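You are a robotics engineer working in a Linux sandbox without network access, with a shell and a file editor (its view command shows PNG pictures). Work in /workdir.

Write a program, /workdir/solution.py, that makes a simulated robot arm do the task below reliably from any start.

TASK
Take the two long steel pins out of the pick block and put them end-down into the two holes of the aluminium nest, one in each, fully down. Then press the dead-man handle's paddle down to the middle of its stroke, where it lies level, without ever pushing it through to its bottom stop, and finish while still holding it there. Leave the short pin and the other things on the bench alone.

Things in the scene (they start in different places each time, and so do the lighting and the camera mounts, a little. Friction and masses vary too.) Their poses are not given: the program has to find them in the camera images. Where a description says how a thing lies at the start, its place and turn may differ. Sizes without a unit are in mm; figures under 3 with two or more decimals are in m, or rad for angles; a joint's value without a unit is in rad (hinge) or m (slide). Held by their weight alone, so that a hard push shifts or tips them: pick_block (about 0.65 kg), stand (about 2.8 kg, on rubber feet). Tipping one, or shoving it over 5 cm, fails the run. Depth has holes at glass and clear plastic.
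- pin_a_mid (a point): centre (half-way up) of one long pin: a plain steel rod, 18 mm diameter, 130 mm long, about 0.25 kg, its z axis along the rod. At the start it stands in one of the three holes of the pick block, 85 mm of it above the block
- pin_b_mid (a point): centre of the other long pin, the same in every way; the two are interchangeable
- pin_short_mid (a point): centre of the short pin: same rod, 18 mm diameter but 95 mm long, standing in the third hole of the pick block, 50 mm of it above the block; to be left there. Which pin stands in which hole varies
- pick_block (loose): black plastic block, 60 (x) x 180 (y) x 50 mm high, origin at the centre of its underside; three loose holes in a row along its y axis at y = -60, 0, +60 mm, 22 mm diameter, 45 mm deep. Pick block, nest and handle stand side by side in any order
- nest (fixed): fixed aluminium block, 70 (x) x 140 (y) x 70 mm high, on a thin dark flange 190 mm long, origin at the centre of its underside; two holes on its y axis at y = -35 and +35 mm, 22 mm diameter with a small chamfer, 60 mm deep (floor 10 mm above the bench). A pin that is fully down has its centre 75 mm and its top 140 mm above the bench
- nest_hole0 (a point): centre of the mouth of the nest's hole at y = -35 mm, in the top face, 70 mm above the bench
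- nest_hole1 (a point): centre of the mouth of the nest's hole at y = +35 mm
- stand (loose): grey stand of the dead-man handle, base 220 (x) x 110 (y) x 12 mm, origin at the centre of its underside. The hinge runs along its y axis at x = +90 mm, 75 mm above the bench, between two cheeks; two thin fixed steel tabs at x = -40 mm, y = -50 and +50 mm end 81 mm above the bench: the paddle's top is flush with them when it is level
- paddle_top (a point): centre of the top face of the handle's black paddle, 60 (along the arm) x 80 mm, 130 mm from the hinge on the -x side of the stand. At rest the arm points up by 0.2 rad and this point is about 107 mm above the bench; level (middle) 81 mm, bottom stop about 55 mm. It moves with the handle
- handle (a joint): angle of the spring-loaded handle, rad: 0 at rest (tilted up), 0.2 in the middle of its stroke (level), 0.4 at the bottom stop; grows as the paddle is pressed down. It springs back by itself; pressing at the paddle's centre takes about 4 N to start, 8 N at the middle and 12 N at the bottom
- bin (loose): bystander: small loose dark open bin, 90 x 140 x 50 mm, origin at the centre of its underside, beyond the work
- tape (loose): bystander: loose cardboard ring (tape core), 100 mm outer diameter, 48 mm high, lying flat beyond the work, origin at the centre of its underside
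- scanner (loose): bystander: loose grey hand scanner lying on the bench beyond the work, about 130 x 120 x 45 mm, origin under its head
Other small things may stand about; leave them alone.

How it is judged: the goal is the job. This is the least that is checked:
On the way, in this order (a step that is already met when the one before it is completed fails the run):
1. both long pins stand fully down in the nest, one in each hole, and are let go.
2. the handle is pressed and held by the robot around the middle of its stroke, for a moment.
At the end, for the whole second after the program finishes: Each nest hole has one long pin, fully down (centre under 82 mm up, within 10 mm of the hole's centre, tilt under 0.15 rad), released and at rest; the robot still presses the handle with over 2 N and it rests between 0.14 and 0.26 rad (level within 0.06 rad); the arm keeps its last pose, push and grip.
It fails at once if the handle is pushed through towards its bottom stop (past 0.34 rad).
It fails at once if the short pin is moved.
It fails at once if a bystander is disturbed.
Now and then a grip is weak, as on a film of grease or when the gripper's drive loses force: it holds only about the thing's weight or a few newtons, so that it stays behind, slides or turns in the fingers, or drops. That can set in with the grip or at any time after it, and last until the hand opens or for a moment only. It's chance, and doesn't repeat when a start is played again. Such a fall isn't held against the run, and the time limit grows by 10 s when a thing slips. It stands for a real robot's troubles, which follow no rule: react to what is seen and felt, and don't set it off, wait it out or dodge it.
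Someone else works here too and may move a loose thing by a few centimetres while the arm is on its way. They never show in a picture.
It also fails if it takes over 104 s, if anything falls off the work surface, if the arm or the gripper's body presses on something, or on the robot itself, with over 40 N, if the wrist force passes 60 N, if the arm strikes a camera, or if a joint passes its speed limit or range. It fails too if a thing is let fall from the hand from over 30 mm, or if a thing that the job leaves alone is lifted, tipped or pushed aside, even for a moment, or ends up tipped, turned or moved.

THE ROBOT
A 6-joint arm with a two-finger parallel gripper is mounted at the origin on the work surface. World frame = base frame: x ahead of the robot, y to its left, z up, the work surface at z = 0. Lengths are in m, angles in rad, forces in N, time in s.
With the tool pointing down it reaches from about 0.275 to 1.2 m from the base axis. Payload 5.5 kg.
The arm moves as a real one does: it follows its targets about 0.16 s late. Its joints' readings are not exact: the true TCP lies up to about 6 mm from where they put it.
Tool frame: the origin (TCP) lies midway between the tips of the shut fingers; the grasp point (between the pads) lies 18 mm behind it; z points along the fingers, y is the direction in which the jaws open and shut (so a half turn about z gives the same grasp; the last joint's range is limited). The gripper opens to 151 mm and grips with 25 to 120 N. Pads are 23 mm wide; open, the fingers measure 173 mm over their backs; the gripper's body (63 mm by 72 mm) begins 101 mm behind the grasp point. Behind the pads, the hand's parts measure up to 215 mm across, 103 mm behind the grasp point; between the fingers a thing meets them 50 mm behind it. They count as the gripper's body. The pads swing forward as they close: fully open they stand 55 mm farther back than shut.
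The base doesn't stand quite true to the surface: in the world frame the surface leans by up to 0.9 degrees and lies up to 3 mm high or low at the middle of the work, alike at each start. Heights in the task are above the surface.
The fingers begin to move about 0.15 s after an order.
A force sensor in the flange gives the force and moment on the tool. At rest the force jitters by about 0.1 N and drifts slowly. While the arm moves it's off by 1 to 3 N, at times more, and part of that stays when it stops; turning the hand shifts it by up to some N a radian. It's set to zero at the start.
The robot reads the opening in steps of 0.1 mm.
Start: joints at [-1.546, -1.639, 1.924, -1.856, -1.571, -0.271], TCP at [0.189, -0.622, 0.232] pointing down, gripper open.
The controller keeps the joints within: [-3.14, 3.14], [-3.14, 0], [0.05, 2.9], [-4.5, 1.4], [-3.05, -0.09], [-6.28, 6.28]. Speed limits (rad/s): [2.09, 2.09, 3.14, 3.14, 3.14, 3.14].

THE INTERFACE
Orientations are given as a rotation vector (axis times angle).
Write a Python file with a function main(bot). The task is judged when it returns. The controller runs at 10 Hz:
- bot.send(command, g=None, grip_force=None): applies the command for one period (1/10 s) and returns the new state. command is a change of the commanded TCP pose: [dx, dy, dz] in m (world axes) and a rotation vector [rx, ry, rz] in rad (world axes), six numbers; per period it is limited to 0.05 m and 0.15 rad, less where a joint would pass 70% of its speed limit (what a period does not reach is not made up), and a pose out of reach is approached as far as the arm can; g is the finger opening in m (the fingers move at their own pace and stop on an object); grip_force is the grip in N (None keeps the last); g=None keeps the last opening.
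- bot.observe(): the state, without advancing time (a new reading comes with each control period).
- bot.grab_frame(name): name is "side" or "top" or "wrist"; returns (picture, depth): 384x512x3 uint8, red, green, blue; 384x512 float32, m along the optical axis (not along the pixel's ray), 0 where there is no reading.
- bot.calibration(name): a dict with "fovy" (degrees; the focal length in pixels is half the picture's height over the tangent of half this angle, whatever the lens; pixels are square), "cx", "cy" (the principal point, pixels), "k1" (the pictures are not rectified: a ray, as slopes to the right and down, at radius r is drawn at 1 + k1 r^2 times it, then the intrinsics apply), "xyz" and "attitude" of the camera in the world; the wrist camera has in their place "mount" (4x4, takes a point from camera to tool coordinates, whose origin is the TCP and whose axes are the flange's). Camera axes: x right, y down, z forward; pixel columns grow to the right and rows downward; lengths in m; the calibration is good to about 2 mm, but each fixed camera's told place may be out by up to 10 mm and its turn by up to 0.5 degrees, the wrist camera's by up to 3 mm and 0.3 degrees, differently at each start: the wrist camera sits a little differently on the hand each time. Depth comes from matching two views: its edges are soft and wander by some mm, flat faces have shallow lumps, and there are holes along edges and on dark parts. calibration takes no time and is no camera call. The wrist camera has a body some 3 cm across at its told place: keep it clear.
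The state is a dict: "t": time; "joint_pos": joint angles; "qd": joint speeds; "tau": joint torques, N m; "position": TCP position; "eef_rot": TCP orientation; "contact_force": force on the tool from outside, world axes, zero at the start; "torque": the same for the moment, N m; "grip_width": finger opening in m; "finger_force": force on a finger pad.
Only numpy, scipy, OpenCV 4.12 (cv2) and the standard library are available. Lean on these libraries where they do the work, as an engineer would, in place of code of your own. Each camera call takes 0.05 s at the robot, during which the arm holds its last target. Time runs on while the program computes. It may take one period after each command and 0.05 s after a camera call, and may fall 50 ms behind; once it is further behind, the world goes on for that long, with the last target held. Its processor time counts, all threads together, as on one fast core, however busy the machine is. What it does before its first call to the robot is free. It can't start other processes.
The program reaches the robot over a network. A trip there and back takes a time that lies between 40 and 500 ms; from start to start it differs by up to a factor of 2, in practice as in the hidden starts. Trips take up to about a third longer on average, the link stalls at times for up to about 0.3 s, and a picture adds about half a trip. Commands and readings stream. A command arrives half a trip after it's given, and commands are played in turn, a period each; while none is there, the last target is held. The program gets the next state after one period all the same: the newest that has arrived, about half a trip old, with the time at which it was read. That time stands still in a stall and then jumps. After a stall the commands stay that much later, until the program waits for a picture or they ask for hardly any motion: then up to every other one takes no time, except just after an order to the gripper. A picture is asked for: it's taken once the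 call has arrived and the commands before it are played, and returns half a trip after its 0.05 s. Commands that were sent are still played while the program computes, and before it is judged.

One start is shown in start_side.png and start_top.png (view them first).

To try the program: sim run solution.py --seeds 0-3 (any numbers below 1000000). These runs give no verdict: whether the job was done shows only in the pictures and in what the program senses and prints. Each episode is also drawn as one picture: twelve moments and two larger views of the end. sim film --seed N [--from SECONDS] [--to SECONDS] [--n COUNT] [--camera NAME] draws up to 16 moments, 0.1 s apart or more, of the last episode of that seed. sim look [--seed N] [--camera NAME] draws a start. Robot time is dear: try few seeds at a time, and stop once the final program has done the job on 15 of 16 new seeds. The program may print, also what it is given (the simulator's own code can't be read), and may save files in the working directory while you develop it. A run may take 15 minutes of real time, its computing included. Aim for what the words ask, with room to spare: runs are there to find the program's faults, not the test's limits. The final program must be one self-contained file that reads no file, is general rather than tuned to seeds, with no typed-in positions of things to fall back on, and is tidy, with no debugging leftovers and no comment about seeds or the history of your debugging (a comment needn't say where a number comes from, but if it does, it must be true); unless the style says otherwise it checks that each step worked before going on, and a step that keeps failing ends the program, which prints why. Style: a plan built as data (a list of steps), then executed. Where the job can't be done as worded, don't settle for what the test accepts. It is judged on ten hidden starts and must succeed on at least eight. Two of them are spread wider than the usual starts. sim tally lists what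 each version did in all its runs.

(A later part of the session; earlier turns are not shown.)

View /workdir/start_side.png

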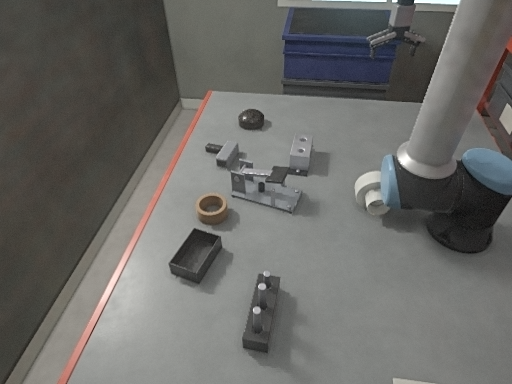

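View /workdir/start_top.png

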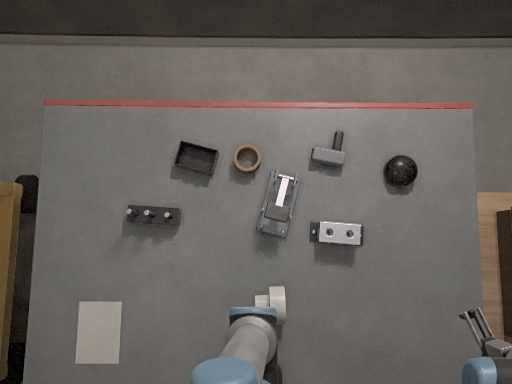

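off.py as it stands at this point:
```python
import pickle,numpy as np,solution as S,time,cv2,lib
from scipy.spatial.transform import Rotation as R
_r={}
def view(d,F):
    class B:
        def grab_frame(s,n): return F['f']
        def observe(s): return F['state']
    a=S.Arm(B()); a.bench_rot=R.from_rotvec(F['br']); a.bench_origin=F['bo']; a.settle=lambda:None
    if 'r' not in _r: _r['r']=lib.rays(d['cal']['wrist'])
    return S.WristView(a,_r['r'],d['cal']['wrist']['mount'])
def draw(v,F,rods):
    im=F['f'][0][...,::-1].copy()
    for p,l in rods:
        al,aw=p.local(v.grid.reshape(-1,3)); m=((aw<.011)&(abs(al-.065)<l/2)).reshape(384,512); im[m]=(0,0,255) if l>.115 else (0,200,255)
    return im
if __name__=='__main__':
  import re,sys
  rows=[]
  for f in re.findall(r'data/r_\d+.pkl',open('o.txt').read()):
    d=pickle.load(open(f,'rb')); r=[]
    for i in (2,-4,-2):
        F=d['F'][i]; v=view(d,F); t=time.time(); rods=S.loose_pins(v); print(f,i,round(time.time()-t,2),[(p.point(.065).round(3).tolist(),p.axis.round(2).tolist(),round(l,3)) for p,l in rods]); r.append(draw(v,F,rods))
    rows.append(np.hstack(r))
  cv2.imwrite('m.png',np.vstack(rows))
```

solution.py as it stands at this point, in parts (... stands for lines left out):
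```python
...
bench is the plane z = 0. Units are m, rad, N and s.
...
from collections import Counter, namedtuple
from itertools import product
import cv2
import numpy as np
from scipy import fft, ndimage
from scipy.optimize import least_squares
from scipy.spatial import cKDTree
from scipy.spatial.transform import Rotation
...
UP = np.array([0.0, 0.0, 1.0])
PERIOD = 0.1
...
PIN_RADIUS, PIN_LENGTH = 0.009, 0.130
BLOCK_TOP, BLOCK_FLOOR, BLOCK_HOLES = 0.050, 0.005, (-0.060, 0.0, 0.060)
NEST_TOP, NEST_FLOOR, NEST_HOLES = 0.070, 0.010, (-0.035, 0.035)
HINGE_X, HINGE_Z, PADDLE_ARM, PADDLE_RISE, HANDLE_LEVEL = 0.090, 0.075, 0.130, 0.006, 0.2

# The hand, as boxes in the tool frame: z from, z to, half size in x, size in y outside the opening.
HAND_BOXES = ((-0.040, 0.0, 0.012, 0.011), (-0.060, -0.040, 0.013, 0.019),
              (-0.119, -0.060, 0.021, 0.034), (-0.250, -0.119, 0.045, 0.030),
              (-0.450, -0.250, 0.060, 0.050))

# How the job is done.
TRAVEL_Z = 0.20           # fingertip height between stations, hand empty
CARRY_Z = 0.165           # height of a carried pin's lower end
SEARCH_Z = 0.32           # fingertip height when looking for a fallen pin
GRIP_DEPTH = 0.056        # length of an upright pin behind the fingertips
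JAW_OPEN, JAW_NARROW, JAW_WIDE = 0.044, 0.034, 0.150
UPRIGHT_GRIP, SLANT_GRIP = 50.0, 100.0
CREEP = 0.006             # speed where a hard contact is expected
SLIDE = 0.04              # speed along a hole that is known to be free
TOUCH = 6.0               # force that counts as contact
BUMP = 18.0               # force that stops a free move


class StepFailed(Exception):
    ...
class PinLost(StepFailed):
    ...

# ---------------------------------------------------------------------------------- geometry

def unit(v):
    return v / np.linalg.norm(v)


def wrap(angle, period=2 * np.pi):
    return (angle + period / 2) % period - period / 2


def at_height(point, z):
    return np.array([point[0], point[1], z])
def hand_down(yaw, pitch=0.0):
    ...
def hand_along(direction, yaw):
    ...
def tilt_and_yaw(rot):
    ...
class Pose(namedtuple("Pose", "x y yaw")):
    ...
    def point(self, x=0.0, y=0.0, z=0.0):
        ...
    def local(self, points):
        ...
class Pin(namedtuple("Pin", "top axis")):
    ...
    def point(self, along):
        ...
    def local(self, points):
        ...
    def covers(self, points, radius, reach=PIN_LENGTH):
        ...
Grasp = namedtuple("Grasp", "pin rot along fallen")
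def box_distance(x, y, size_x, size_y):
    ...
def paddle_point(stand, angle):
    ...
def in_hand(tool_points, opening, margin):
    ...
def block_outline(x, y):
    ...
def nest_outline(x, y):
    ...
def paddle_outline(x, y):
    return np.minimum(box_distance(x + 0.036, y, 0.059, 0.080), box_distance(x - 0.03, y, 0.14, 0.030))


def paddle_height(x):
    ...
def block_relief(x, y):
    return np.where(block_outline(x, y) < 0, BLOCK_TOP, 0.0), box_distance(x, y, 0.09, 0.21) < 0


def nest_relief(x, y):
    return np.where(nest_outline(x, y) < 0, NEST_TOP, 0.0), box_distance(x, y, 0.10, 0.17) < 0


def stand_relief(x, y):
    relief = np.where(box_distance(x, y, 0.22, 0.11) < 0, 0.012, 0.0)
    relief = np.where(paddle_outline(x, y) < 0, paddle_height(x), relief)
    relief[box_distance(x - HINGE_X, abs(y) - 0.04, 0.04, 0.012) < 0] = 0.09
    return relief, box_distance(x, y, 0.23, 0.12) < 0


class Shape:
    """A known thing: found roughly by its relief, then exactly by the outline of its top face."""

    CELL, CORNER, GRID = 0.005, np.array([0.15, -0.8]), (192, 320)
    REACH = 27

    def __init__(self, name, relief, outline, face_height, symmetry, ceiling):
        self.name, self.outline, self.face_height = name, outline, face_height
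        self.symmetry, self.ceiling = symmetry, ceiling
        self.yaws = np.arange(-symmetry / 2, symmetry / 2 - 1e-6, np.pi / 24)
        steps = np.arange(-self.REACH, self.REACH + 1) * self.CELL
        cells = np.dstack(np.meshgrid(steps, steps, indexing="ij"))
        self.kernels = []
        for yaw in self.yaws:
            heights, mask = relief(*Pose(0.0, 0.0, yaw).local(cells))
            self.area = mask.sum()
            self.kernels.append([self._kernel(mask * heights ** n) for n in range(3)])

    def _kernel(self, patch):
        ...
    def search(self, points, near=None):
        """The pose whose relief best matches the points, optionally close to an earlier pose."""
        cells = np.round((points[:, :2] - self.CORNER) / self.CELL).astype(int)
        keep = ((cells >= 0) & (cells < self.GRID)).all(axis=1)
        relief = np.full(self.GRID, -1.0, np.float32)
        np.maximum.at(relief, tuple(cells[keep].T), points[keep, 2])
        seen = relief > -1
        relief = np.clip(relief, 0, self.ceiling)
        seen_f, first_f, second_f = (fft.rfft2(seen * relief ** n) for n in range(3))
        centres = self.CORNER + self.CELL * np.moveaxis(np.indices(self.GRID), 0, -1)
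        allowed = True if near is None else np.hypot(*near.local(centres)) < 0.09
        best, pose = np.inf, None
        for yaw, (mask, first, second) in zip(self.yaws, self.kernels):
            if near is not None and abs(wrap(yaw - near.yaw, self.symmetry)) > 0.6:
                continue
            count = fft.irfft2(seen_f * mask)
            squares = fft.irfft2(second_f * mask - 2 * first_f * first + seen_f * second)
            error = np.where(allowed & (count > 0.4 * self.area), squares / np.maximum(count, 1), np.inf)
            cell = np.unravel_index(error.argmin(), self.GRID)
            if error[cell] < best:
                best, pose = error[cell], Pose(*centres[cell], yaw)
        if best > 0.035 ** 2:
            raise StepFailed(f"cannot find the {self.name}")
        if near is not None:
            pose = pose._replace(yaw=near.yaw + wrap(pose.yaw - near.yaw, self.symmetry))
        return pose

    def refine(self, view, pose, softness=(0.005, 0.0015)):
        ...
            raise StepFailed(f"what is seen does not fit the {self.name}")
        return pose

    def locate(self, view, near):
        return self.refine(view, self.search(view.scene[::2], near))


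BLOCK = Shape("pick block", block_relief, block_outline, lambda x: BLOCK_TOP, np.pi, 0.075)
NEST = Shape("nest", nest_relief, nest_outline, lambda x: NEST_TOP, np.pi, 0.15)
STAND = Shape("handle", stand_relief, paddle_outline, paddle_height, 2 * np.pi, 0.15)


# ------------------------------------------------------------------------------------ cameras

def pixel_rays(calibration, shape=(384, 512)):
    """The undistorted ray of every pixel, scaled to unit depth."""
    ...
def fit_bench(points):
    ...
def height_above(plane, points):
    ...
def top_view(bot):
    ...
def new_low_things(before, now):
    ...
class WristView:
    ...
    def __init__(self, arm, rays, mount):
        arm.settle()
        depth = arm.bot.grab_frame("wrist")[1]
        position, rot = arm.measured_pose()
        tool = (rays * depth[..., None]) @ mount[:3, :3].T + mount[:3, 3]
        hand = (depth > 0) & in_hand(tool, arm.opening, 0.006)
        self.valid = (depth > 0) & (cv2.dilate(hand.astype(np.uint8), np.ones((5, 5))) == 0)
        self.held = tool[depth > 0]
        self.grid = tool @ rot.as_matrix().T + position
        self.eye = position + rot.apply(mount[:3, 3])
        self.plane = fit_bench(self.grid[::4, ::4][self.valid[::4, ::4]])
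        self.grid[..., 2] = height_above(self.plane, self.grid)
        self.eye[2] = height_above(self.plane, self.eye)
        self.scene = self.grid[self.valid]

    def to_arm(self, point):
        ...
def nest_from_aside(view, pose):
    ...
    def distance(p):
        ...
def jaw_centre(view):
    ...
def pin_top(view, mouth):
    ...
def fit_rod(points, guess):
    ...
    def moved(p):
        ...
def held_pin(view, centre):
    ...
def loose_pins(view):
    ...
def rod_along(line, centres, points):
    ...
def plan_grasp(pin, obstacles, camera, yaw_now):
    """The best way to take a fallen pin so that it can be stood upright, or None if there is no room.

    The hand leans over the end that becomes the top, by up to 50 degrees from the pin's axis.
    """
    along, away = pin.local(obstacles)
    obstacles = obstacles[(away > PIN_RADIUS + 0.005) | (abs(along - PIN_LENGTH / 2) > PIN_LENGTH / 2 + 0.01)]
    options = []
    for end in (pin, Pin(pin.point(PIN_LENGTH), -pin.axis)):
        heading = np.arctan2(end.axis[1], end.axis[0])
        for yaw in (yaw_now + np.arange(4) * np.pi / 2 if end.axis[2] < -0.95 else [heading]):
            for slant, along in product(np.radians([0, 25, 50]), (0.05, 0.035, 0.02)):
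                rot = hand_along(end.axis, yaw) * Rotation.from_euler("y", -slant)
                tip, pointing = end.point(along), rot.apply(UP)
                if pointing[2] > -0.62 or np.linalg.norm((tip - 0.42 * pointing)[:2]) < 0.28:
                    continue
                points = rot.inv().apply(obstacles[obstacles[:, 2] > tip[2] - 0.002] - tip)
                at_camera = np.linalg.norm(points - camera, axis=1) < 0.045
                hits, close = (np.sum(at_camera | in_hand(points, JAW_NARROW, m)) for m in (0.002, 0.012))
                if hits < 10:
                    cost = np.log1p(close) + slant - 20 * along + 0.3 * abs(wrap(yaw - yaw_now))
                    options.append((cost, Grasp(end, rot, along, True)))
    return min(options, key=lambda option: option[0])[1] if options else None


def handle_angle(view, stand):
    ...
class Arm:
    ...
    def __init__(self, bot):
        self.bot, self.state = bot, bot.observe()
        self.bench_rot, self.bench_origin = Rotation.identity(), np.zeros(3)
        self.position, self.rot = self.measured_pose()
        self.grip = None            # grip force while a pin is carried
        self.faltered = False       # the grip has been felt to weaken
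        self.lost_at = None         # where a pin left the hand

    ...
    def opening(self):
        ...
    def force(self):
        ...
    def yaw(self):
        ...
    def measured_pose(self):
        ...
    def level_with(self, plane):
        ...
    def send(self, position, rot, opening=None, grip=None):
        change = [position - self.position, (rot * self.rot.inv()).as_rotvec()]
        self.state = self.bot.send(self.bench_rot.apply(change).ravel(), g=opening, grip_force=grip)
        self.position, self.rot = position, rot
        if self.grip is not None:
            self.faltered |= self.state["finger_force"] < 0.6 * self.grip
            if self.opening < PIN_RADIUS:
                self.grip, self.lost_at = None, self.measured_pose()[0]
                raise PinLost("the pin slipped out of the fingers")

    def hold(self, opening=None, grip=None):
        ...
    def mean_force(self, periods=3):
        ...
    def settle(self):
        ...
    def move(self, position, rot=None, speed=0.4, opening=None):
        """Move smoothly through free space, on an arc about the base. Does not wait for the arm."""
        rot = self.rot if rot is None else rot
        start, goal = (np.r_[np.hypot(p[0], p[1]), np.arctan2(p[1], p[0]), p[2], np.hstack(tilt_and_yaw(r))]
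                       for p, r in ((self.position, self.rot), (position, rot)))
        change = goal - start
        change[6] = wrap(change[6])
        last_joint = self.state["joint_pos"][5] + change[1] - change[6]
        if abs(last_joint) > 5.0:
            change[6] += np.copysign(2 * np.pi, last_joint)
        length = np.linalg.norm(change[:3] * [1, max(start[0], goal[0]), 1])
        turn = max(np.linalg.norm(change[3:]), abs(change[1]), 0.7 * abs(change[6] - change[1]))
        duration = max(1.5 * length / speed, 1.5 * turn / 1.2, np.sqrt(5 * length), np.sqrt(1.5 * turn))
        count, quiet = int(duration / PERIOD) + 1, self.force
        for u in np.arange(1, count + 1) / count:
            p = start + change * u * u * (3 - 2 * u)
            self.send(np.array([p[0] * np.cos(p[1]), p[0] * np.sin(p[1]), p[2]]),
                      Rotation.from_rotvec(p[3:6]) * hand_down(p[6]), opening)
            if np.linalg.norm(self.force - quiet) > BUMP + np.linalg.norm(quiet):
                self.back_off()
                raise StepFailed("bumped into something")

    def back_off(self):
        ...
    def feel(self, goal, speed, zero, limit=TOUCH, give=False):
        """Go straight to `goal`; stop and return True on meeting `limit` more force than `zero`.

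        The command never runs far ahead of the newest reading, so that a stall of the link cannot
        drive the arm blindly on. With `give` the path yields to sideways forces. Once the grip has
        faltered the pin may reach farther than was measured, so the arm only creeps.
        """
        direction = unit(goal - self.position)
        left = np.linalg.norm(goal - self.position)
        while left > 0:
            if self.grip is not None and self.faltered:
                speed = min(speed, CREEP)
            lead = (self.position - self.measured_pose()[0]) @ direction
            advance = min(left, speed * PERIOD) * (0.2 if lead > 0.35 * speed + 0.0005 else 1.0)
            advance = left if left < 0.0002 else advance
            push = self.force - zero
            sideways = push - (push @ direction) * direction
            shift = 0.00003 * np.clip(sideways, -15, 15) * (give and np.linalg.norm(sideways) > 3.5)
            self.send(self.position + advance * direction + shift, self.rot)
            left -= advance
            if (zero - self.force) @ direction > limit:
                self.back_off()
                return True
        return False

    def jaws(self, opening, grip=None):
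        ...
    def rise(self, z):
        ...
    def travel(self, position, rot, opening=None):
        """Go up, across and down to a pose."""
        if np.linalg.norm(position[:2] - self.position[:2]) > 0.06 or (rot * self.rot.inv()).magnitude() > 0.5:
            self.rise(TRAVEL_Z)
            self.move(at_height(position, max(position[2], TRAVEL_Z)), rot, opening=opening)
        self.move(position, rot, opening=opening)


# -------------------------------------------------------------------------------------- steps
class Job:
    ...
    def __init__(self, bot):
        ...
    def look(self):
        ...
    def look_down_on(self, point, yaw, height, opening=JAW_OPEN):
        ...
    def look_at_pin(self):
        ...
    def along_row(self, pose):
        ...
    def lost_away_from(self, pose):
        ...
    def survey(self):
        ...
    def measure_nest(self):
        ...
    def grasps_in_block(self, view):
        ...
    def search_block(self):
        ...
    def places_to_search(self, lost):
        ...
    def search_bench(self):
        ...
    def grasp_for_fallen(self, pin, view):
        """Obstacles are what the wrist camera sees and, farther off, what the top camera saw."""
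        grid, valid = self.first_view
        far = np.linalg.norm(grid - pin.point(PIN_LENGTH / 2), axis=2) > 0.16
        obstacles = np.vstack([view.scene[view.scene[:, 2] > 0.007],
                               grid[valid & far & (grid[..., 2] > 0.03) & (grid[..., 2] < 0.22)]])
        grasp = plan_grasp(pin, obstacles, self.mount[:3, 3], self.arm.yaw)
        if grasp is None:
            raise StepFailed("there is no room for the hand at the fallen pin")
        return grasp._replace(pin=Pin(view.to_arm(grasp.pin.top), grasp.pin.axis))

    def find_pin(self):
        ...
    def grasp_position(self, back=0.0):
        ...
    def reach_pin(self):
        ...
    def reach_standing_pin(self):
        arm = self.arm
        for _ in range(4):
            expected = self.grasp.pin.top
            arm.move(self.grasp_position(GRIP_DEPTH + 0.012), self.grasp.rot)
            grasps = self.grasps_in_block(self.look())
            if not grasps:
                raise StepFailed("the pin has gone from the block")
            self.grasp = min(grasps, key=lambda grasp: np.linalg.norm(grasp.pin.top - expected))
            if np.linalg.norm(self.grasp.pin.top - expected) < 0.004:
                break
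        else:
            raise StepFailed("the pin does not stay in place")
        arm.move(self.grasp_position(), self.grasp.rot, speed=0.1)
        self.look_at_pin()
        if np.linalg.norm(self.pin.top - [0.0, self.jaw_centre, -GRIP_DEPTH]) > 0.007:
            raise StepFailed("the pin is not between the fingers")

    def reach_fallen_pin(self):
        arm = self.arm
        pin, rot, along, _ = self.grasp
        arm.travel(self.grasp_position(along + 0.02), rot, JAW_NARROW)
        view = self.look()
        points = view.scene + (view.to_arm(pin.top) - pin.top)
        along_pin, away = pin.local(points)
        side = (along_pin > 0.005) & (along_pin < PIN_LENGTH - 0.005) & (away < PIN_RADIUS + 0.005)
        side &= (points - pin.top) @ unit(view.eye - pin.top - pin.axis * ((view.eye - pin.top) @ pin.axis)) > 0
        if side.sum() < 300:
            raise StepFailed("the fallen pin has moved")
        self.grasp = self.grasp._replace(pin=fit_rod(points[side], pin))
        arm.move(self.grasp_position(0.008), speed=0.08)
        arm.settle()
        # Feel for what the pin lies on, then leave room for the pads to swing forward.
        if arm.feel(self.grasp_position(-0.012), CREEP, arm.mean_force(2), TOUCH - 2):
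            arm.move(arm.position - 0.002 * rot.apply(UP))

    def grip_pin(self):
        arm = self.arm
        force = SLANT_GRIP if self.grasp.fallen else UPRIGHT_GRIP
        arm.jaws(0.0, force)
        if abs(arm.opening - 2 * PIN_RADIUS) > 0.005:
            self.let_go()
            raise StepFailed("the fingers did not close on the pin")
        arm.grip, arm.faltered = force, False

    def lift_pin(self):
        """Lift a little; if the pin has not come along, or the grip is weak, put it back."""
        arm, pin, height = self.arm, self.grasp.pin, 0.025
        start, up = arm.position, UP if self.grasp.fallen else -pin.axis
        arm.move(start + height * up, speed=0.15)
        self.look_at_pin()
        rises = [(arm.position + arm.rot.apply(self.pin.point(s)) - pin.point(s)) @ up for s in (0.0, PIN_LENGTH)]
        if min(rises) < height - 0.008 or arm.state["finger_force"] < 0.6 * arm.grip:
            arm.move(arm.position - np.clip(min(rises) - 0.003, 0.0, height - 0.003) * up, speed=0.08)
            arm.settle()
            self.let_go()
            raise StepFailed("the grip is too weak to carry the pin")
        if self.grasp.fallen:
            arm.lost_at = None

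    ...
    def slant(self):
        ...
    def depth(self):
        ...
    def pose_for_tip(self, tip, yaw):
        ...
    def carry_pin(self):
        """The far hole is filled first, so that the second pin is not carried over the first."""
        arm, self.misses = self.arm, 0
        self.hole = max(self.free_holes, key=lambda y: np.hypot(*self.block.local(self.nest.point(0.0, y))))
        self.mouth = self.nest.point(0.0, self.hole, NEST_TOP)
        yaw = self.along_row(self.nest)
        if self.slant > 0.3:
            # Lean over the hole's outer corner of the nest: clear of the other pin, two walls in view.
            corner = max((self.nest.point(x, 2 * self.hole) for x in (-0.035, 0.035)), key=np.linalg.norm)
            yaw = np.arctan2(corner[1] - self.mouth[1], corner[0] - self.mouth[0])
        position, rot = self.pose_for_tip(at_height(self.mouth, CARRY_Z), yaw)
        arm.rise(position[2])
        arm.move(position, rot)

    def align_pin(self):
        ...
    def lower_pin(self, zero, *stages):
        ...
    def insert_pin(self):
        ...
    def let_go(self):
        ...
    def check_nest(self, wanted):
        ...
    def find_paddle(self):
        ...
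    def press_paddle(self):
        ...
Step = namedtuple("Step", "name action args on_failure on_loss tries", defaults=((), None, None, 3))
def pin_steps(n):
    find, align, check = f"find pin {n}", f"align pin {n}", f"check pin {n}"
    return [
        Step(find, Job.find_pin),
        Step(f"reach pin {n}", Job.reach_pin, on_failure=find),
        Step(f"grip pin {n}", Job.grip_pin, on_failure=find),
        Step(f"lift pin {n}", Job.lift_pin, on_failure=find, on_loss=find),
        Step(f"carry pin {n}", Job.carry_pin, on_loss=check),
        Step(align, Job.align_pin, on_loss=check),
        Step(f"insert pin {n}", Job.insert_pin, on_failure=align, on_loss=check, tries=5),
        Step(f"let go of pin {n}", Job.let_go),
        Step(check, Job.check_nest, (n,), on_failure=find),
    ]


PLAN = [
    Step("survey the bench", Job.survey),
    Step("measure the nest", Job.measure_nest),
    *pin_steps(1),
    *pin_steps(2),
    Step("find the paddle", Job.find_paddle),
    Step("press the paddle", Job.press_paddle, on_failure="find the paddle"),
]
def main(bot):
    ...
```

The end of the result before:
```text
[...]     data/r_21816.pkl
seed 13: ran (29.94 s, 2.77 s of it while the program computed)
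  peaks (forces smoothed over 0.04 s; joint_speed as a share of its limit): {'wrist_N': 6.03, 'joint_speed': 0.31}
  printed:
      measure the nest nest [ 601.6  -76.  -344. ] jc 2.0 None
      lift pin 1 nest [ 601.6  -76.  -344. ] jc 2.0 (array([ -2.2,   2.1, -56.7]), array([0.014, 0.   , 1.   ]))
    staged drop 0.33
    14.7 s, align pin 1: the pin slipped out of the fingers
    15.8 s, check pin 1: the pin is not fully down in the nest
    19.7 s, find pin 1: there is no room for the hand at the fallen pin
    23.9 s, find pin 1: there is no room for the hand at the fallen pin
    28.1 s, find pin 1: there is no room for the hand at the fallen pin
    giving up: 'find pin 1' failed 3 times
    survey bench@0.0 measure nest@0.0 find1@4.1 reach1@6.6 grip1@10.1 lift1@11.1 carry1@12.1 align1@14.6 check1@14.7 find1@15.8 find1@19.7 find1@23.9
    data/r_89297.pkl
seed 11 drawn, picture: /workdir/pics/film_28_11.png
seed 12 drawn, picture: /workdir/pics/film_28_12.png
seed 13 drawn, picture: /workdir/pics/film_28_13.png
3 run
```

```bash
cd /workdir; cat > t3.py <<'E'
from off import *
d=pickle.load(open('data/r_21816.pkl','rb'))
for st,c,g,s in d['L']:
    if 34.6<s['t']<37: print(st,s['t'],(c[:3]*1000).round(1),s['position'].round(4),s['contact_force'].round(1),round(s['finger_force'],1),round(s['grip_width'],4))
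r=[]
for f in (14224,89297,21816):
    d=pickle.load(open('data/r_%d.pkl'%f,'rb')); F=[F for F in d['F'] if F['cam']=='wrist'][-1]; v=view(d,F); rods=S.loose_pins(v); print([(p.point(.065).round(3).tolist(),p.axis.round(2).tolist(),round(l,3)) for p,l in rods])
    r.append(np.vstack([F['f'][0][...,::-1],draw(v,F,rods)]))
cv2.imwrite('m.png',np.hstack(r))
E
python3 t3.py
```

View /workdir/m.png

```text
reach pin 1 34.6917 [-0.2  0.3 -0.5] [ 0.7904 -0.0524  0.0142] [1.2 1.  0.1] 0.0 0.034
reach pin 1 34.7917 [-0.2  0.3 -0.5] [ 0.7902 -0.0521  0.0137] [ 1.6  0.3 -0.1] 0.0 0.034
reach pin 1 34.8917 [-0.2  0.3 -0.5] [ 0.79   -0.0518  0.0133] [1.1 0.4 0.3] 0.0 0.034
reach pin 1 34.9917 [-0.2  0.3 -0.5] [ 0.7897 -0.0515  0.0128] [1.3 0.5 0.8] 0.0 0.034
reach pin 1 35.0917 [-0.2  0.3 -0.5] [ 0.7896 -0.0513  0.0124] [ 1.9 -1.1  3. ] 1.4 0.034
reach pin 1 35.1917 [-0.2  0.3 -0.5] [ 0.7896 -0.0512  0.0122] [ 2.3 -3.1  6.2] 3.1 0.034
reach pin 1 35.275 [ 1.1 -1.2  2.1] [ 0.7896 -0.0511  0.012 ] [ 2.4 -5.1 10.3] 5.0 0.034
reach pin 1 35.3833 [ 0.4 -0.5  0.8] [ 0.7896 -0.0511  0.0119] [ 2.2 -6.8 15.2] 7.6 0.034
reach pin 1 35.4917 [ 0.4 -0.5  0.8] [ 0.7896 -0.051   0.0118] [ 2.1 -8.1 18.6] 9.3 0.034
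grip pin 1 35.5833 [0. 0. 0.] [ 0.7896 -0.0512  0.0121] [ 1.1 -3.5  8.7] 4.2 0.034
grip pin 1 35.6833 [0. 0. 0.] [ 0.7897 -0.0513  0.0125] [ 0.2 -0.8  1.8] 0.7 0.034
grip pin 1 35.7833 [0. 0. 0.] [ 0.79   -0.0515  0.0131] [0.9 0.7 0.6] 0.0 0.034
grip pin 1 35.8833 [0. 0. 0.] [ 0.7902 -0.0518  0.0135] [1.2 0.6 0.1] 0.0 0.0326
grip pin 1 35.9833 [0. 0. 0.] [ 0.7903 -0.0519  0.0137] [-1.3 -2.8  3.9] 7.6 0.0172
grip pin 1 36.0833 [0. 0. 0.] [ 0.7909 -0.0522  0.0146] [ 1.3 -1.5 12.1] 105.6 0.0078
grip pin 1 36.1917 [0. 0. 0.] [ 0.7908 -0.0522  0.0146] [ 1.4 -1.6 12.5] 105.7 0.0078
grip pin 1 36.2917 [0. 0. 0.] [ 0.7909 -0.0522  0.0146] [ 1.3 -1.5 12.3] 105.7 0.0078
grip pin 1 36.3333 [0. 0. 0.] [ 0.7908 -0.0522  0.0146] [ 1.3 -1.2 12.5] 105.7 0.0078
grip pin 1 36.3333 [0. 0. 0.] [ 0.7908 -0.0522  0.0146] [ 1.3 -1.2 12.5] 105.7 0.0078
grip pin 1 36.575 [0. 0. 0.] [ 0.7909 -0.0522  0.0146] [0.2 0.5 6.2] 96.0 0.0086
grip pin 1 36.6917 [0. 0. 0.] [ 0.7903 -0.052   0.0138] [1.3 1.1 0.4] 0.0 0.0261
grip pin 1 36.7917 [0. 0. 0.] [ 0.7903 -0.0519  0.0137] [1.  0.7 0.2] 0.0 0.034
grip pin 1 36.8917 [ 1.7 -2.   3.2] [ 0.7903 -0.0519  0.0137] [ 0.9  1.2 -0. ] 0.0 0.034
grip pin 1 36.9833 [ 4.2 -5.1  8.4] [ 0.7903 -0.0519  0.0137] [1.4 1.  0.1] 0.0 0.034
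[([0.662, 0.214, 0.009], [0.78, -0.62, 0.0], np.float64(0.124)), ([0.588, 0.319, 0.093], [0.03, 0.0, -1.0], np.float64(0.078)), ([0.572, 0.057, 0.074], [0.25, 0.97, -0.01], np.float64(0.057)), ([0.616, 0.374, 0.076], [-0.02, -0.01, -1.0], np.float64(0.047))]
[([0.538, -0.242, 0.009], [-0.26, -0.96, 0.0], np.float64(0.125))]
[([0.762, -0.018, 0.009], [0.61, -0.79, 0.0], np.float64(0.127)), ([0.804, 0.208, 0.019], [-0.94, -0.1, -0.34], np.float64(0.059))]
```

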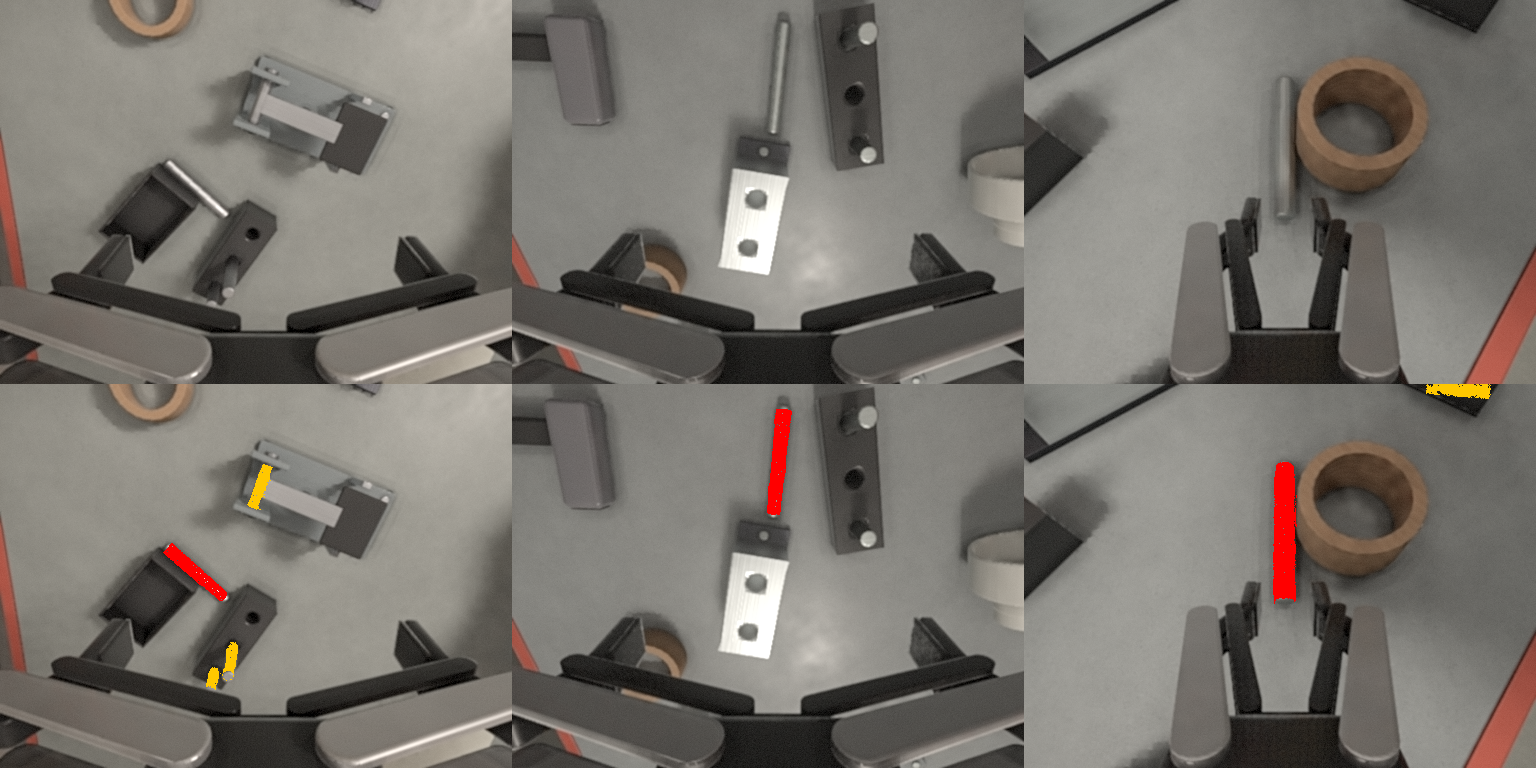

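```bash
cd /workdir; python3 - <<'E'
s=open('solution.py').read()
def rep(a,b):
    global s
    assert s.count(a)==1,a
    s=s.replace(a,b)
rep('''        obstacles = np.vstack([view.scene[view.scene[:, 2] > 0.007],
                               grid[valid & far & (grid[..., 2] > 0.03) & (grid[..., 2] < 0.22)]])
        grasp = plan_grasp(pin, obstacles, self''','''        points = np.vstack([view.scene[view.scene[:, 2] > 0.007], grid[valid & far & (grid[..., 2] > 0.03)]])
        grasp = plan_grasp(pin, points[points[:, 2] < TRAVEL_Z], self''')
rep("50.0, 100.0","50.0, 40.0")
rep("if self.opening < PIN_RADIUS:","if self.opening < EMPTY:")
rep("if abs(arm.opening - 2 * PIN_RADIUS) > 0.005:","if not 2 * EMPTY < arm.opening < 2 * PIN_RADIUS + 0.004:")
rep("UPRIGHT_GRIP, SLANT","EMPTY = 0.005             # opening below which the fingers hold nothing\nUPRIGHT_GRIP, SLANT")
open('solution.py','w').write(s)
E
cat > hook3.py <<'E'
_done=[0]
def HOOK(name,job):
    arm=job.arm
    if name==DROP and not _done[0]:
        _done[0]=1
        arm.rise(.25); a=np.arctan2(job.nest.y,job.nest.x); a=a+.5 if a>0 else a-.35
        yaw=(job.nest.x*1e4)%6.28
        rot=hand_down(yaw,.45); p=np.array([.36*np.cos(a),.36*np.sin(a)+(.0),0.012])-rot.apply(job.pin.point(.13))
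        arm.move(at_height(p,.25),rot); arm.move(p,rot); arm.settle(); arm.grip=None; arm.jaws(.05); arm.move(p-.09*rot.apply(UP)); arm.rise(.25); arm.lost_at=p
        print('laid at',arm.state['t']); raise PinLost('staged')
    if name.startswith('reach') and job.grasp.fallen: print('  grasp',job.grasp.pin.top.round(3),job.grasp.pin.axis.round(2),job.grasp.along,job.grasp.rot.apply(UP).round(2))
    if job.grasp and job.grasp.fallen and name.split()[0] in ('grip','lift','carry','insert','let'): print('  ',name,round(arm.opening,4),round(arm.state['finger_force'],1),arm.force.round(1),arm.position.round(4),job.mouth)
E
(cat solution.py wrap.py hook3.py; echo "DROP='carry pin 1'") > dev.py; sim run dev.py --seeds 3 | cut -c1-700 | tee o.txt
```

```text
seed 3: stopped at 15.04 s: the arm or the gripper's body pressed on something with over 40 N (15.04 s, 0.46 s of it while the program computed)
  peaks (forces smoothed over 0.04 s; joint_speed as a share of its limit): {'wrist_N': 51.89, 'joint_speed': 0.7}
  printed:
      measure the nest nest [ 530.6 -384.2 -227.2] jc 0.1 None
      lift pin 1 nest [ 530.6 -384.2 -227.2] jc 0.1 (array([ -1.4,  -0.2, -56.4]), array([0.01 , 0.003, 1.   ]))
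seed 3 drawn, picture: /workdir/pics/film_29_3.png
1 run
```

View /workdir/pics/film_29_3.png

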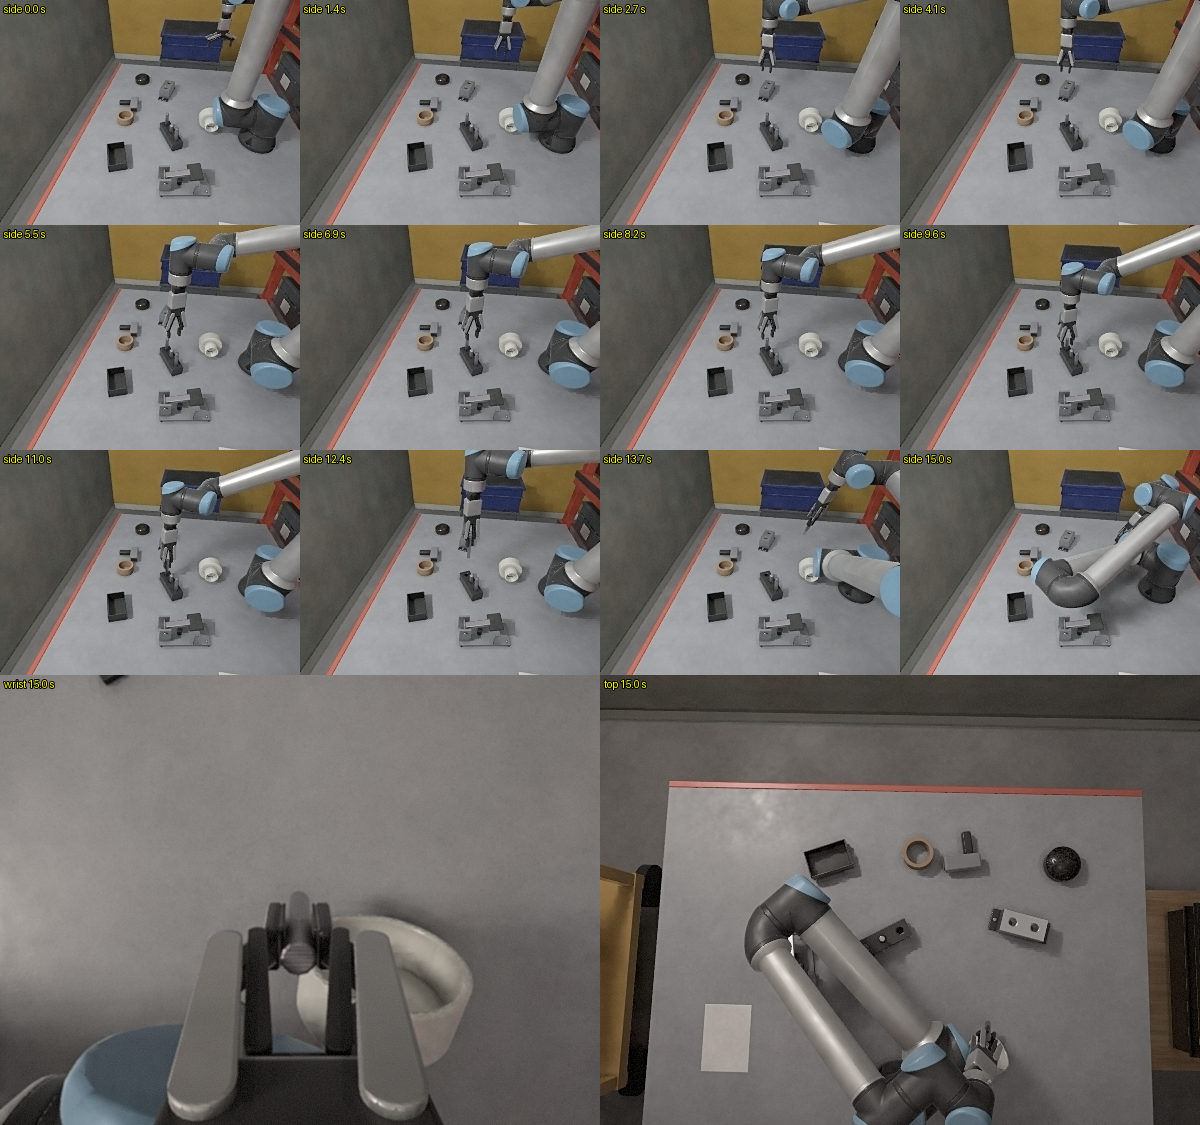

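```bash
cd /workdir; python3 - <<'E'
s=open('solution.py').read()
def rep(a,b):
    global s
    assert s.count(a)==1,a
    s=s.replace(a,b)
rep("np.linalg.norm((tip - 0.42 * pointing)[:2]) < 0.28:","not WRIST_RADII[0] < wrist_radius < WRIST_RADII[1]:")
rep("                if pointing[2] > -0.62","                wrist_radius = np.linalg.norm((tip - WRIST_BACK * pointing)[:2])\n                if pointing[2] > -0.62")
rep("\n# How the job is done.","""WRIST_BACK = 0.40         # from the fingertips back to the wrist
WRIST_RADII = (0.38, 1.15)  # the wrist's distances from the base axis at which the arm is not cramped

# How the job is done.""")
open('solution.py','w').write(s)
s=open('hook3.py').read()
rep("a=a+.5 if a>0 else a-.35","a=-1.0"); s=s.replace(".36*",".66*"); open('hook3.py','w').write(s)
E
(cat solution.py wrap.py hook3.py; echo "DROP='carry pin 1'") > dev.py; sim run dev.py --seeds 3 | cut -c1-700 | tee o.txt
```

```text
seed 3: ran (87.45 s, 0.74 s of it while the program computed)
  peaks (forces smoothed over 0.04 s; joint_speed as a share of its limit): {'wrist_N': 36.36, 'joint_speed': 0.55}; upsets: ['stand was moved 25 mm at 50.2 s']
  printed:
      measure the nest nest [ 530.8 -384.  -226.7] jc 0.1 None
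      lift pin 1 nest [ 530.8 -384.  -226.7] jc 0.1 (array([ -1.2,   0.1, -56.5]), array([ 0.002, -0.001,  1.   ]))
    laid at 18.125
    18.1 s, carry pin 1: staged
    18.1 s, check pin 1: the pin did not get to the nest
      grasp [ 0.364 -0.54   0.007] [-0.46 -0.89  0.  ] 0.05 [-0.3  -0.57 -0.77]
       grip pin 1 0.034 6.2 [ 3.4 11.6 12.4] [ 0.3405 -0.5878  0.0055] None
       lift pin 1 0.0142 41.6 [ 0.2 -1.7  1.4] [ 0.3405 -0.5878  0.0055] None
      lift pin 1 nest [ 530.8 -384.  -226.7] jc 0.1 (array([-38.9,  -0.1, -36.9]), array([0.76 , 0.003, 0.65 ]))
       carry pin 1 0.0142 41.1 [-0.1 -1.  -4.2] [ 0.3405 -0.5878  0.0305] None
      align pin 1 nest [ 530.8 -384.  -226.7] jc 0.1 (array([-38.1,  -0.1, -35.9]), array([0.764, 0.004, 0.645]))
       insert pin 1 0.0142 41.1 [ 0.7 -0.1 -1.9] [ 0.522  -0.4149  0.1486] [ 0.52306105 -0.41765998  0.06785992]
      insert pin 1 nest [ 530.8 -384.  -226.7] jc 0.1 (array([-38.5,  -0. , -36.3]), array([0.765, 0.003, 0.644]))
       let go of pin 1 0.0142 42.4 [-0.2 -1.1 13.7] [ 0.522  -0.4148  0.0832] [ 0.52306105 -0.41765998  0.06785992]
    55.7 s, lift pin 2: the grip is too weak to carry the pin
      lift pin 2 nest [ 530.8 -384.  -226.7] jc 0.1 (array([ -1.9,  -0.5, -56.4]), array([-0.   ,  0.004,  1.   ]))
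      align pin 2 nest [ 530.8 -384.  -226.7] jc 0.1 (array([ -2. ,  -0.3, -56.3]), array([-0.001,  0.003,  1.   ]))
      insert pin 2 nest [ 530.8 -384.  -226.7] jc 0.1 (array([ -1.9,   0.1, -56.4]), array([-0.   , -0.002,  1.   ]))
    handle held at 0.198 rad with 8.8 N
    done after 86.0 s
    survey bench@0.0 measure nest@0.0 find1@2.6 reach1@5.8 grip1@9.0 lift1@9.8 carry1@10.7 check1@18.1 find1@18.1 reach1@19.7 grip1@29.9 lift1@30.5 carry1@31.4 align1@35.0 insert1@37.5 let go of1@43.1 check1@44.2 find2@46.8 reach2@49.5 grip2@52.5 lift2@53.4 find2@55.7 reach2@56.5 grip2@59.6 lift2@60.5 carry2@61.4 align2@64.7 insert2@67.1 let go of2@72.8 check2@74.3 find paddle@75.3 press paddle@81.0
      insert pin 1 max lat 1.3  z 16.7
      insert pin 2 max lat 4.2  z 17.6
    data/r_714.pkl
seed 3 drawn, picture: /workdir/pics/film_30_3.png
1 run
```

```bash
cd /workdir; python3 - <<'E'
s=open('solution.py').read()
def rep(a,b):
    global s
    assert s.count(a)==1,a
    s=s.replace(a,b)
rep('''        position, rot = arm.measured_pose()
        tool =''','''        arm.state = arm.bot.observe()
        position, rot = arm.measured_pose()
        tool =''')
rep('''                self.back_off()
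                raise StepFailed("bumped''','''                self.back_off()
                self.faltered = True
                raise StepFailed("bumped''')
rep("# the grip has been felt to weaken","# the pin may have shifted: the grip weakened, or there was a bump")
rep('''        self.move(position, rot, opening=opening)


''','''        self.rise(min(position[2], CLEAR_Z))
        self.move(position, rot, opening=opening)


''')
rep("CARRY_Z = ","CLEAR_Z = 0.15            # fingertip height that clears standing pins\nCARRY_Z = ")
a=s.index("        self.look_at_pin()\n        rises"); b=s.index("            arm.settle()\n            self.let_go()")
s=s[:a]+'''        try:
            self.pin, arm.faltered = held_pin(self.look(), self.jaw_centre), False
            ends = arm.position + arm.rot.apply([self.pin.top, self.pin.point(PIN_LENGTH)])
            risen = min((ends - [pin.top, pin.point(PIN_LENGTH)]) @ up)
        except PinLost:
            raise
        except StepFailed:
            risen = 0.0
        if risen < height - 0.008 or arm.state["finger_force"] < 0.6 * arm.grip:
            arm.move(arm.position - np.clip(risen - 0.003, 0.0, height - 0.003) * up, speed=0.08)
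'''+s[b:]
rep("self.pin, arm.faltered = held_pin(self.look(), self.jaw_centre), False\n            ends","self.look_at_pin()\n            ends")
rep('''        start, up = arm.position, UP if self.grasp.fallen else -pin.axis
        arm.move(start + height * up, speed=0.15)''','''        up = UP if self.grasp.fallen else -pin.axis
        arm.move(arm.position + height * up, speed=0.15)''')
rep('''        arm, self.misses = self.arm, 0
''','''        arm, self.misses = self.arm, 0
        if arm.faltered:
            self.look_at_pin()
''')
rep("self.grasp_position(0.008), speed=0.08","self.grasp_position(0.006), speed=0.08")
rep("self.grasp_position(-0.012), CREEP, arm.mean_force(2), TOUCH - 2)","self.grasp_position(-0.010), 0.004, arm.mean_force(2), limit=4.0)")
open('solution.py','w').write(s)
E
cat > t4.py <<'E'
import off,pickle,glob,numpy as np,inspect,textwrap,lib
S=off.S
src=textwrap.dedent(inspect.getsource(S.Shape.search)).replace("best, pose = np.inf, None","best, pose = np.inf, None; E=np.full(self.GRID,np.inf)").replace("cell = np.unr","E=np.minimum(E,error); cell = np.unr").replace("best, pose = error[cell], Pose(*centres[cell], yaw)","best, pose = error[cell], Pose(*centres[cell], yaw); cov=count[cell]/self.area").replace("    if best > 0.035","    LOG.append((self.name,near is None,np.sqrt(best),np.sqrt(E[np.hypot(*pose.local(centres))>.04].min()),cov))\n    if best > 0.035")
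S.LOG=[]; exec(src,S.__dict__); S.Shape.search=S.search
S.pixel_rays=lib.rays
for f in glob.glob('data/r_*'):
    d=pickle.load(open(f,'rb'))
    class B:
        def calibration(s,n): return d['cal'][n]
        def grab_frame(s,n): return d['F'][0]['f']
    g,v=S.top_view(B())
    for sh in (S.BLOCK,S.NEST,S.STAND): sh.search(g[v])
    prev=''
    for F in d['F']:
        st=F['step']
        if F['cam']=='wrist' and st!=prev and st.startswith('reach') and F['state']['position'][2]>.13: S.BLOCK.locate(off.view(d,F),S.Pose(*F['block']))
        if st=='find the paddle': S.STAND.locate(off.view(d,F),S.Pose(*F['stand']))
        prev=st
for k in sorted({l[:2] for l in S.LOG}):
    A=np.array([l[2:] for l in S.LOG if l[:2]==k]); print(k,len(A),'best max %.4f med %.4f; ratio min %.2f; cov min %.2f'%(A[:,0].max(),np.median(A[:,0]),(A[:,1]/A[:,0]).min(),A[:,2].min()))
E
OMP_NUM_THREADS=1 python3 t4.py
```

```text
('handle', False) 20 best max 0.0314 med 0.0297; ratio min 1.36; cov min 0.71
('handle', True) 20 best max 0.0255 med 0.0236; ratio min 1.04; cov min 0.86
('nest', True) 20 best max 0.0221 med 0.0186; ratio min 1.37; cov min 0.89
('pick block', False) 33 best max 0.0188 med 0.0171; ratio min 1.17; cov min 0.84
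('pick block', True) 20 best max 0.0157 med 0.0141; ratio min 1.37; cov min 0.91
```

```bash
cd /workdir; cat > t5.py <<'E'
import off,pickle,glob,numpy as np,lib,cv2
S=off.S
d=pickle.load(open('data/r_40486.pkl','rb')); F=d['F'][-3]; v=off.view(d,F); p=S.STAND.locate(v,S.Pose(*F['stand']))
x,y=p.local(v.scene); H=np.full((130,80),-1.); i=np.round(x/.002+65).astype(int); j=np.round(y/.002+40).astype(int); m=(i>=0)&(i<130)&(j>=0)&(j<80); np.maximum.at(H,(i[m],j[m]),v.scene[m,2])
X,Y=np.meshgrid((np.arange(130)-65)*.002,(np.arange(80)-40)*.002,indexing='ij')
im=np.hstack([lib.cmap(H),lib.cmap(S.stand_relief(X,Y)[0])]); cv2.imwrite('m.png',cv2.resize(im,None,fx=6,fy=6,interpolation=0))
np.set_printoptions(linewidth=200)
for k in (45,75,95,102,110,118): print(k*2-130,(H[k,10:72:2]*1000).round().astype(int))
print((H[20:128:2,40]*1000).round().astype(int)); print((H[85:128:1,58]*1000).round().astype(int))
E
python3 t5.py
```

View /workdir/m.png

```text
-40 [   -1     0    82    80    13    91   109   108   109   109   108   108   108   108   110   109   110   108   108   108   108   108   109   109   109   100 -1000    82 -1000 -1000 -1000]
20 [   -2     2    14    14    14    14    14    12    13    12    12    13    94    97    97    96    96    95 -1000 -1000 -1000    25    13    13    12    13    13    12    12     8     0]
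60 [   -1     2    13    13    13    13 -1000    28    28    13    13    13    86    89    89    88    88    88    85    70    47    18    13    14    13    26    51 -1000 -1000    15     1]
74 [    0     1    13    12    12    16    98    95 -1000    13    13    14    85    85    85    87    85    85    82 -1000 -1000    14    14    99    90 -1000 -1000 -1000 -1000    10     0]
90 [    0    -1    12    14    14    85    97    97    86    84    84    83    83    85    84    84    84    84    84    84    83    83    84    98    98    88    78 -1000 -1000 -1000 -1000]
106 [    0     2    13    12    15    13    97    96    72    16    13    13    12    12    12    13    11    13    12    12    13    13    12    98    99 -1000 -1000 -1000 -1000    16     1]
[-1000 -1000 -1000 -1000    88 -1000 -1000   113   112   111   111   110   108   108   106   106   105   105   105   103   102   102   101    99   100    99    96    97    96    95    95    94    93
    92    91    92    90    89    87    87    86    87    84    83    82    84    83    72    12    13     6     0     0     1]
[   13    12    12    13    14    12    13    13    11    12    13    20    82    93    96    95    94    90    91 -1000    94    96    97    98    99    98    98    96    97    97    96    96    95
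    99    96    98    95    85    43     0     0    -1     0]
```

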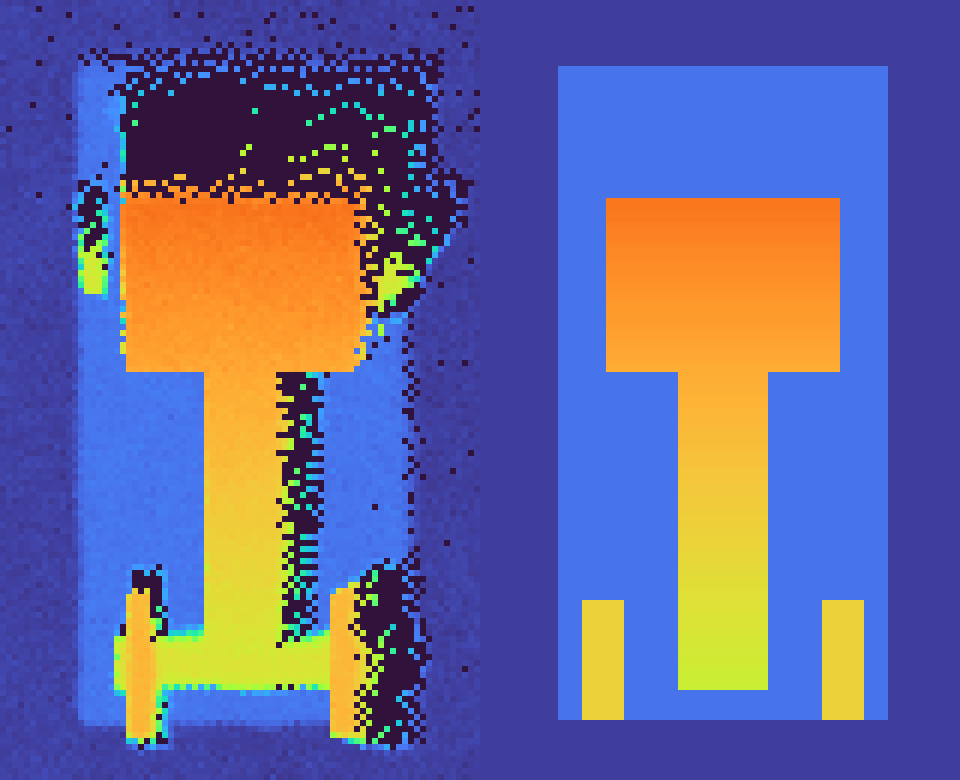

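```bash
cd /workdir; python3 - <<'E'
s=open('solution.py').read()
def rep(a,b):
    global s
    assert s.count(a)==1,a
    s=s.replace(a,b)
rep("box_distance(x - 0.03, y, 0.14, 0.030)","box_distance(x - 0.03, y, 0.14, 0.026)")
rep('''    relief[box_distance(x - HINGE_X, abs(y) - 0.04, 0.04, 0.012) < 0] = 0.09
    return relief, box_distance(x, y, 0.23, 0.12) < 0''','''    relief[box_distance(x - HINGE_X, y, 0.018, 0.07) < 0] = 0.084                # axle
    relief[box_distance(x - HINGE_X, abs(y) - 0.034, 0.05, 0.01) < 0] = 0.097    # cheeks
    relief[box_distance(x + 0.04, abs(y) - 0.05, 0.014, 0.01) < 0] = 0.081       # tabs
    return relief, box_distance(x, y, 0.24, 0.13) < 0''')
rep('''    return np.where(block_outline(x, y) < 0, BLOCK_TOP, 0.0), box_distance(x, y, 0.09, 0.21) < 0''','''    at_pin = np.min([np.hypot(x, y - hole) for hole in BLOCK_HOLES], axis=0) < 0.016
    return np.where(block_outline(x, y) < 0, BLOCK_TOP, 0.0), (box_distance(x, y, 0.10, 0.22) < 0) & ~at_pin''')
rep("box_distance(x, y, 0.10, 0.17) < 0","box_distance(x, y, 0.11, 0.18) < 0")
rep('''            self.area = mask.sum()
''','''            mask &= ndimage.morphological_gradient(heights, size=3) < 0.02      # depth is unsure at edges
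            self.area = mask.sum()
''')
rep('''    """A known thing: found roughly by its relief, then exactly by the outline of its top face."""
''','''    """A known thing: found roughly by its relief, then exactly by the outline of its top face.

    `relief` gives heights and the area to compare, `outline` the signed distance to the face's edge.
    """
''')
rep("symmetry, ceiling):","symmetry):"); rep("self.symmetry, self.ceiling = symmetry, ceiling","self.symmetry = symmetry"); rep("0, self.ceiling)","0, CLEAR_Z)")
rep(", np.pi, 0.075)",", np.pi)"); rep("NEST_TOP, np.pi, 0.15)","NEST_TOP, np.pi)"); rep("2 * np.pi, 0.15)","2 * np.pi)")
rep("REACH = 27","REACH = 28")
open('solution.py','w').write(s)
E
OMP_NUM_THREADS=1 python3 t4.py
```

```text
('handle', False) 20 best max 0.0145 med 0.0115; ratio min 2.93; cov min 0.62
('handle', True) 20 best max 0.0092 med 0.0074; ratio min 1.01; cov min 0.40
('nest', True) 20 best max 0.0104 med 0.0077; ratio min 2.00; cov min 0.89
('pick block', False) 33 best max 0.0142 med 0.0084; ratio min 1.81; cov min 0.66
('pick block', True) 20 best max 0.0082 med 0.0063; ratio min 1.88; cov min 0.88
```

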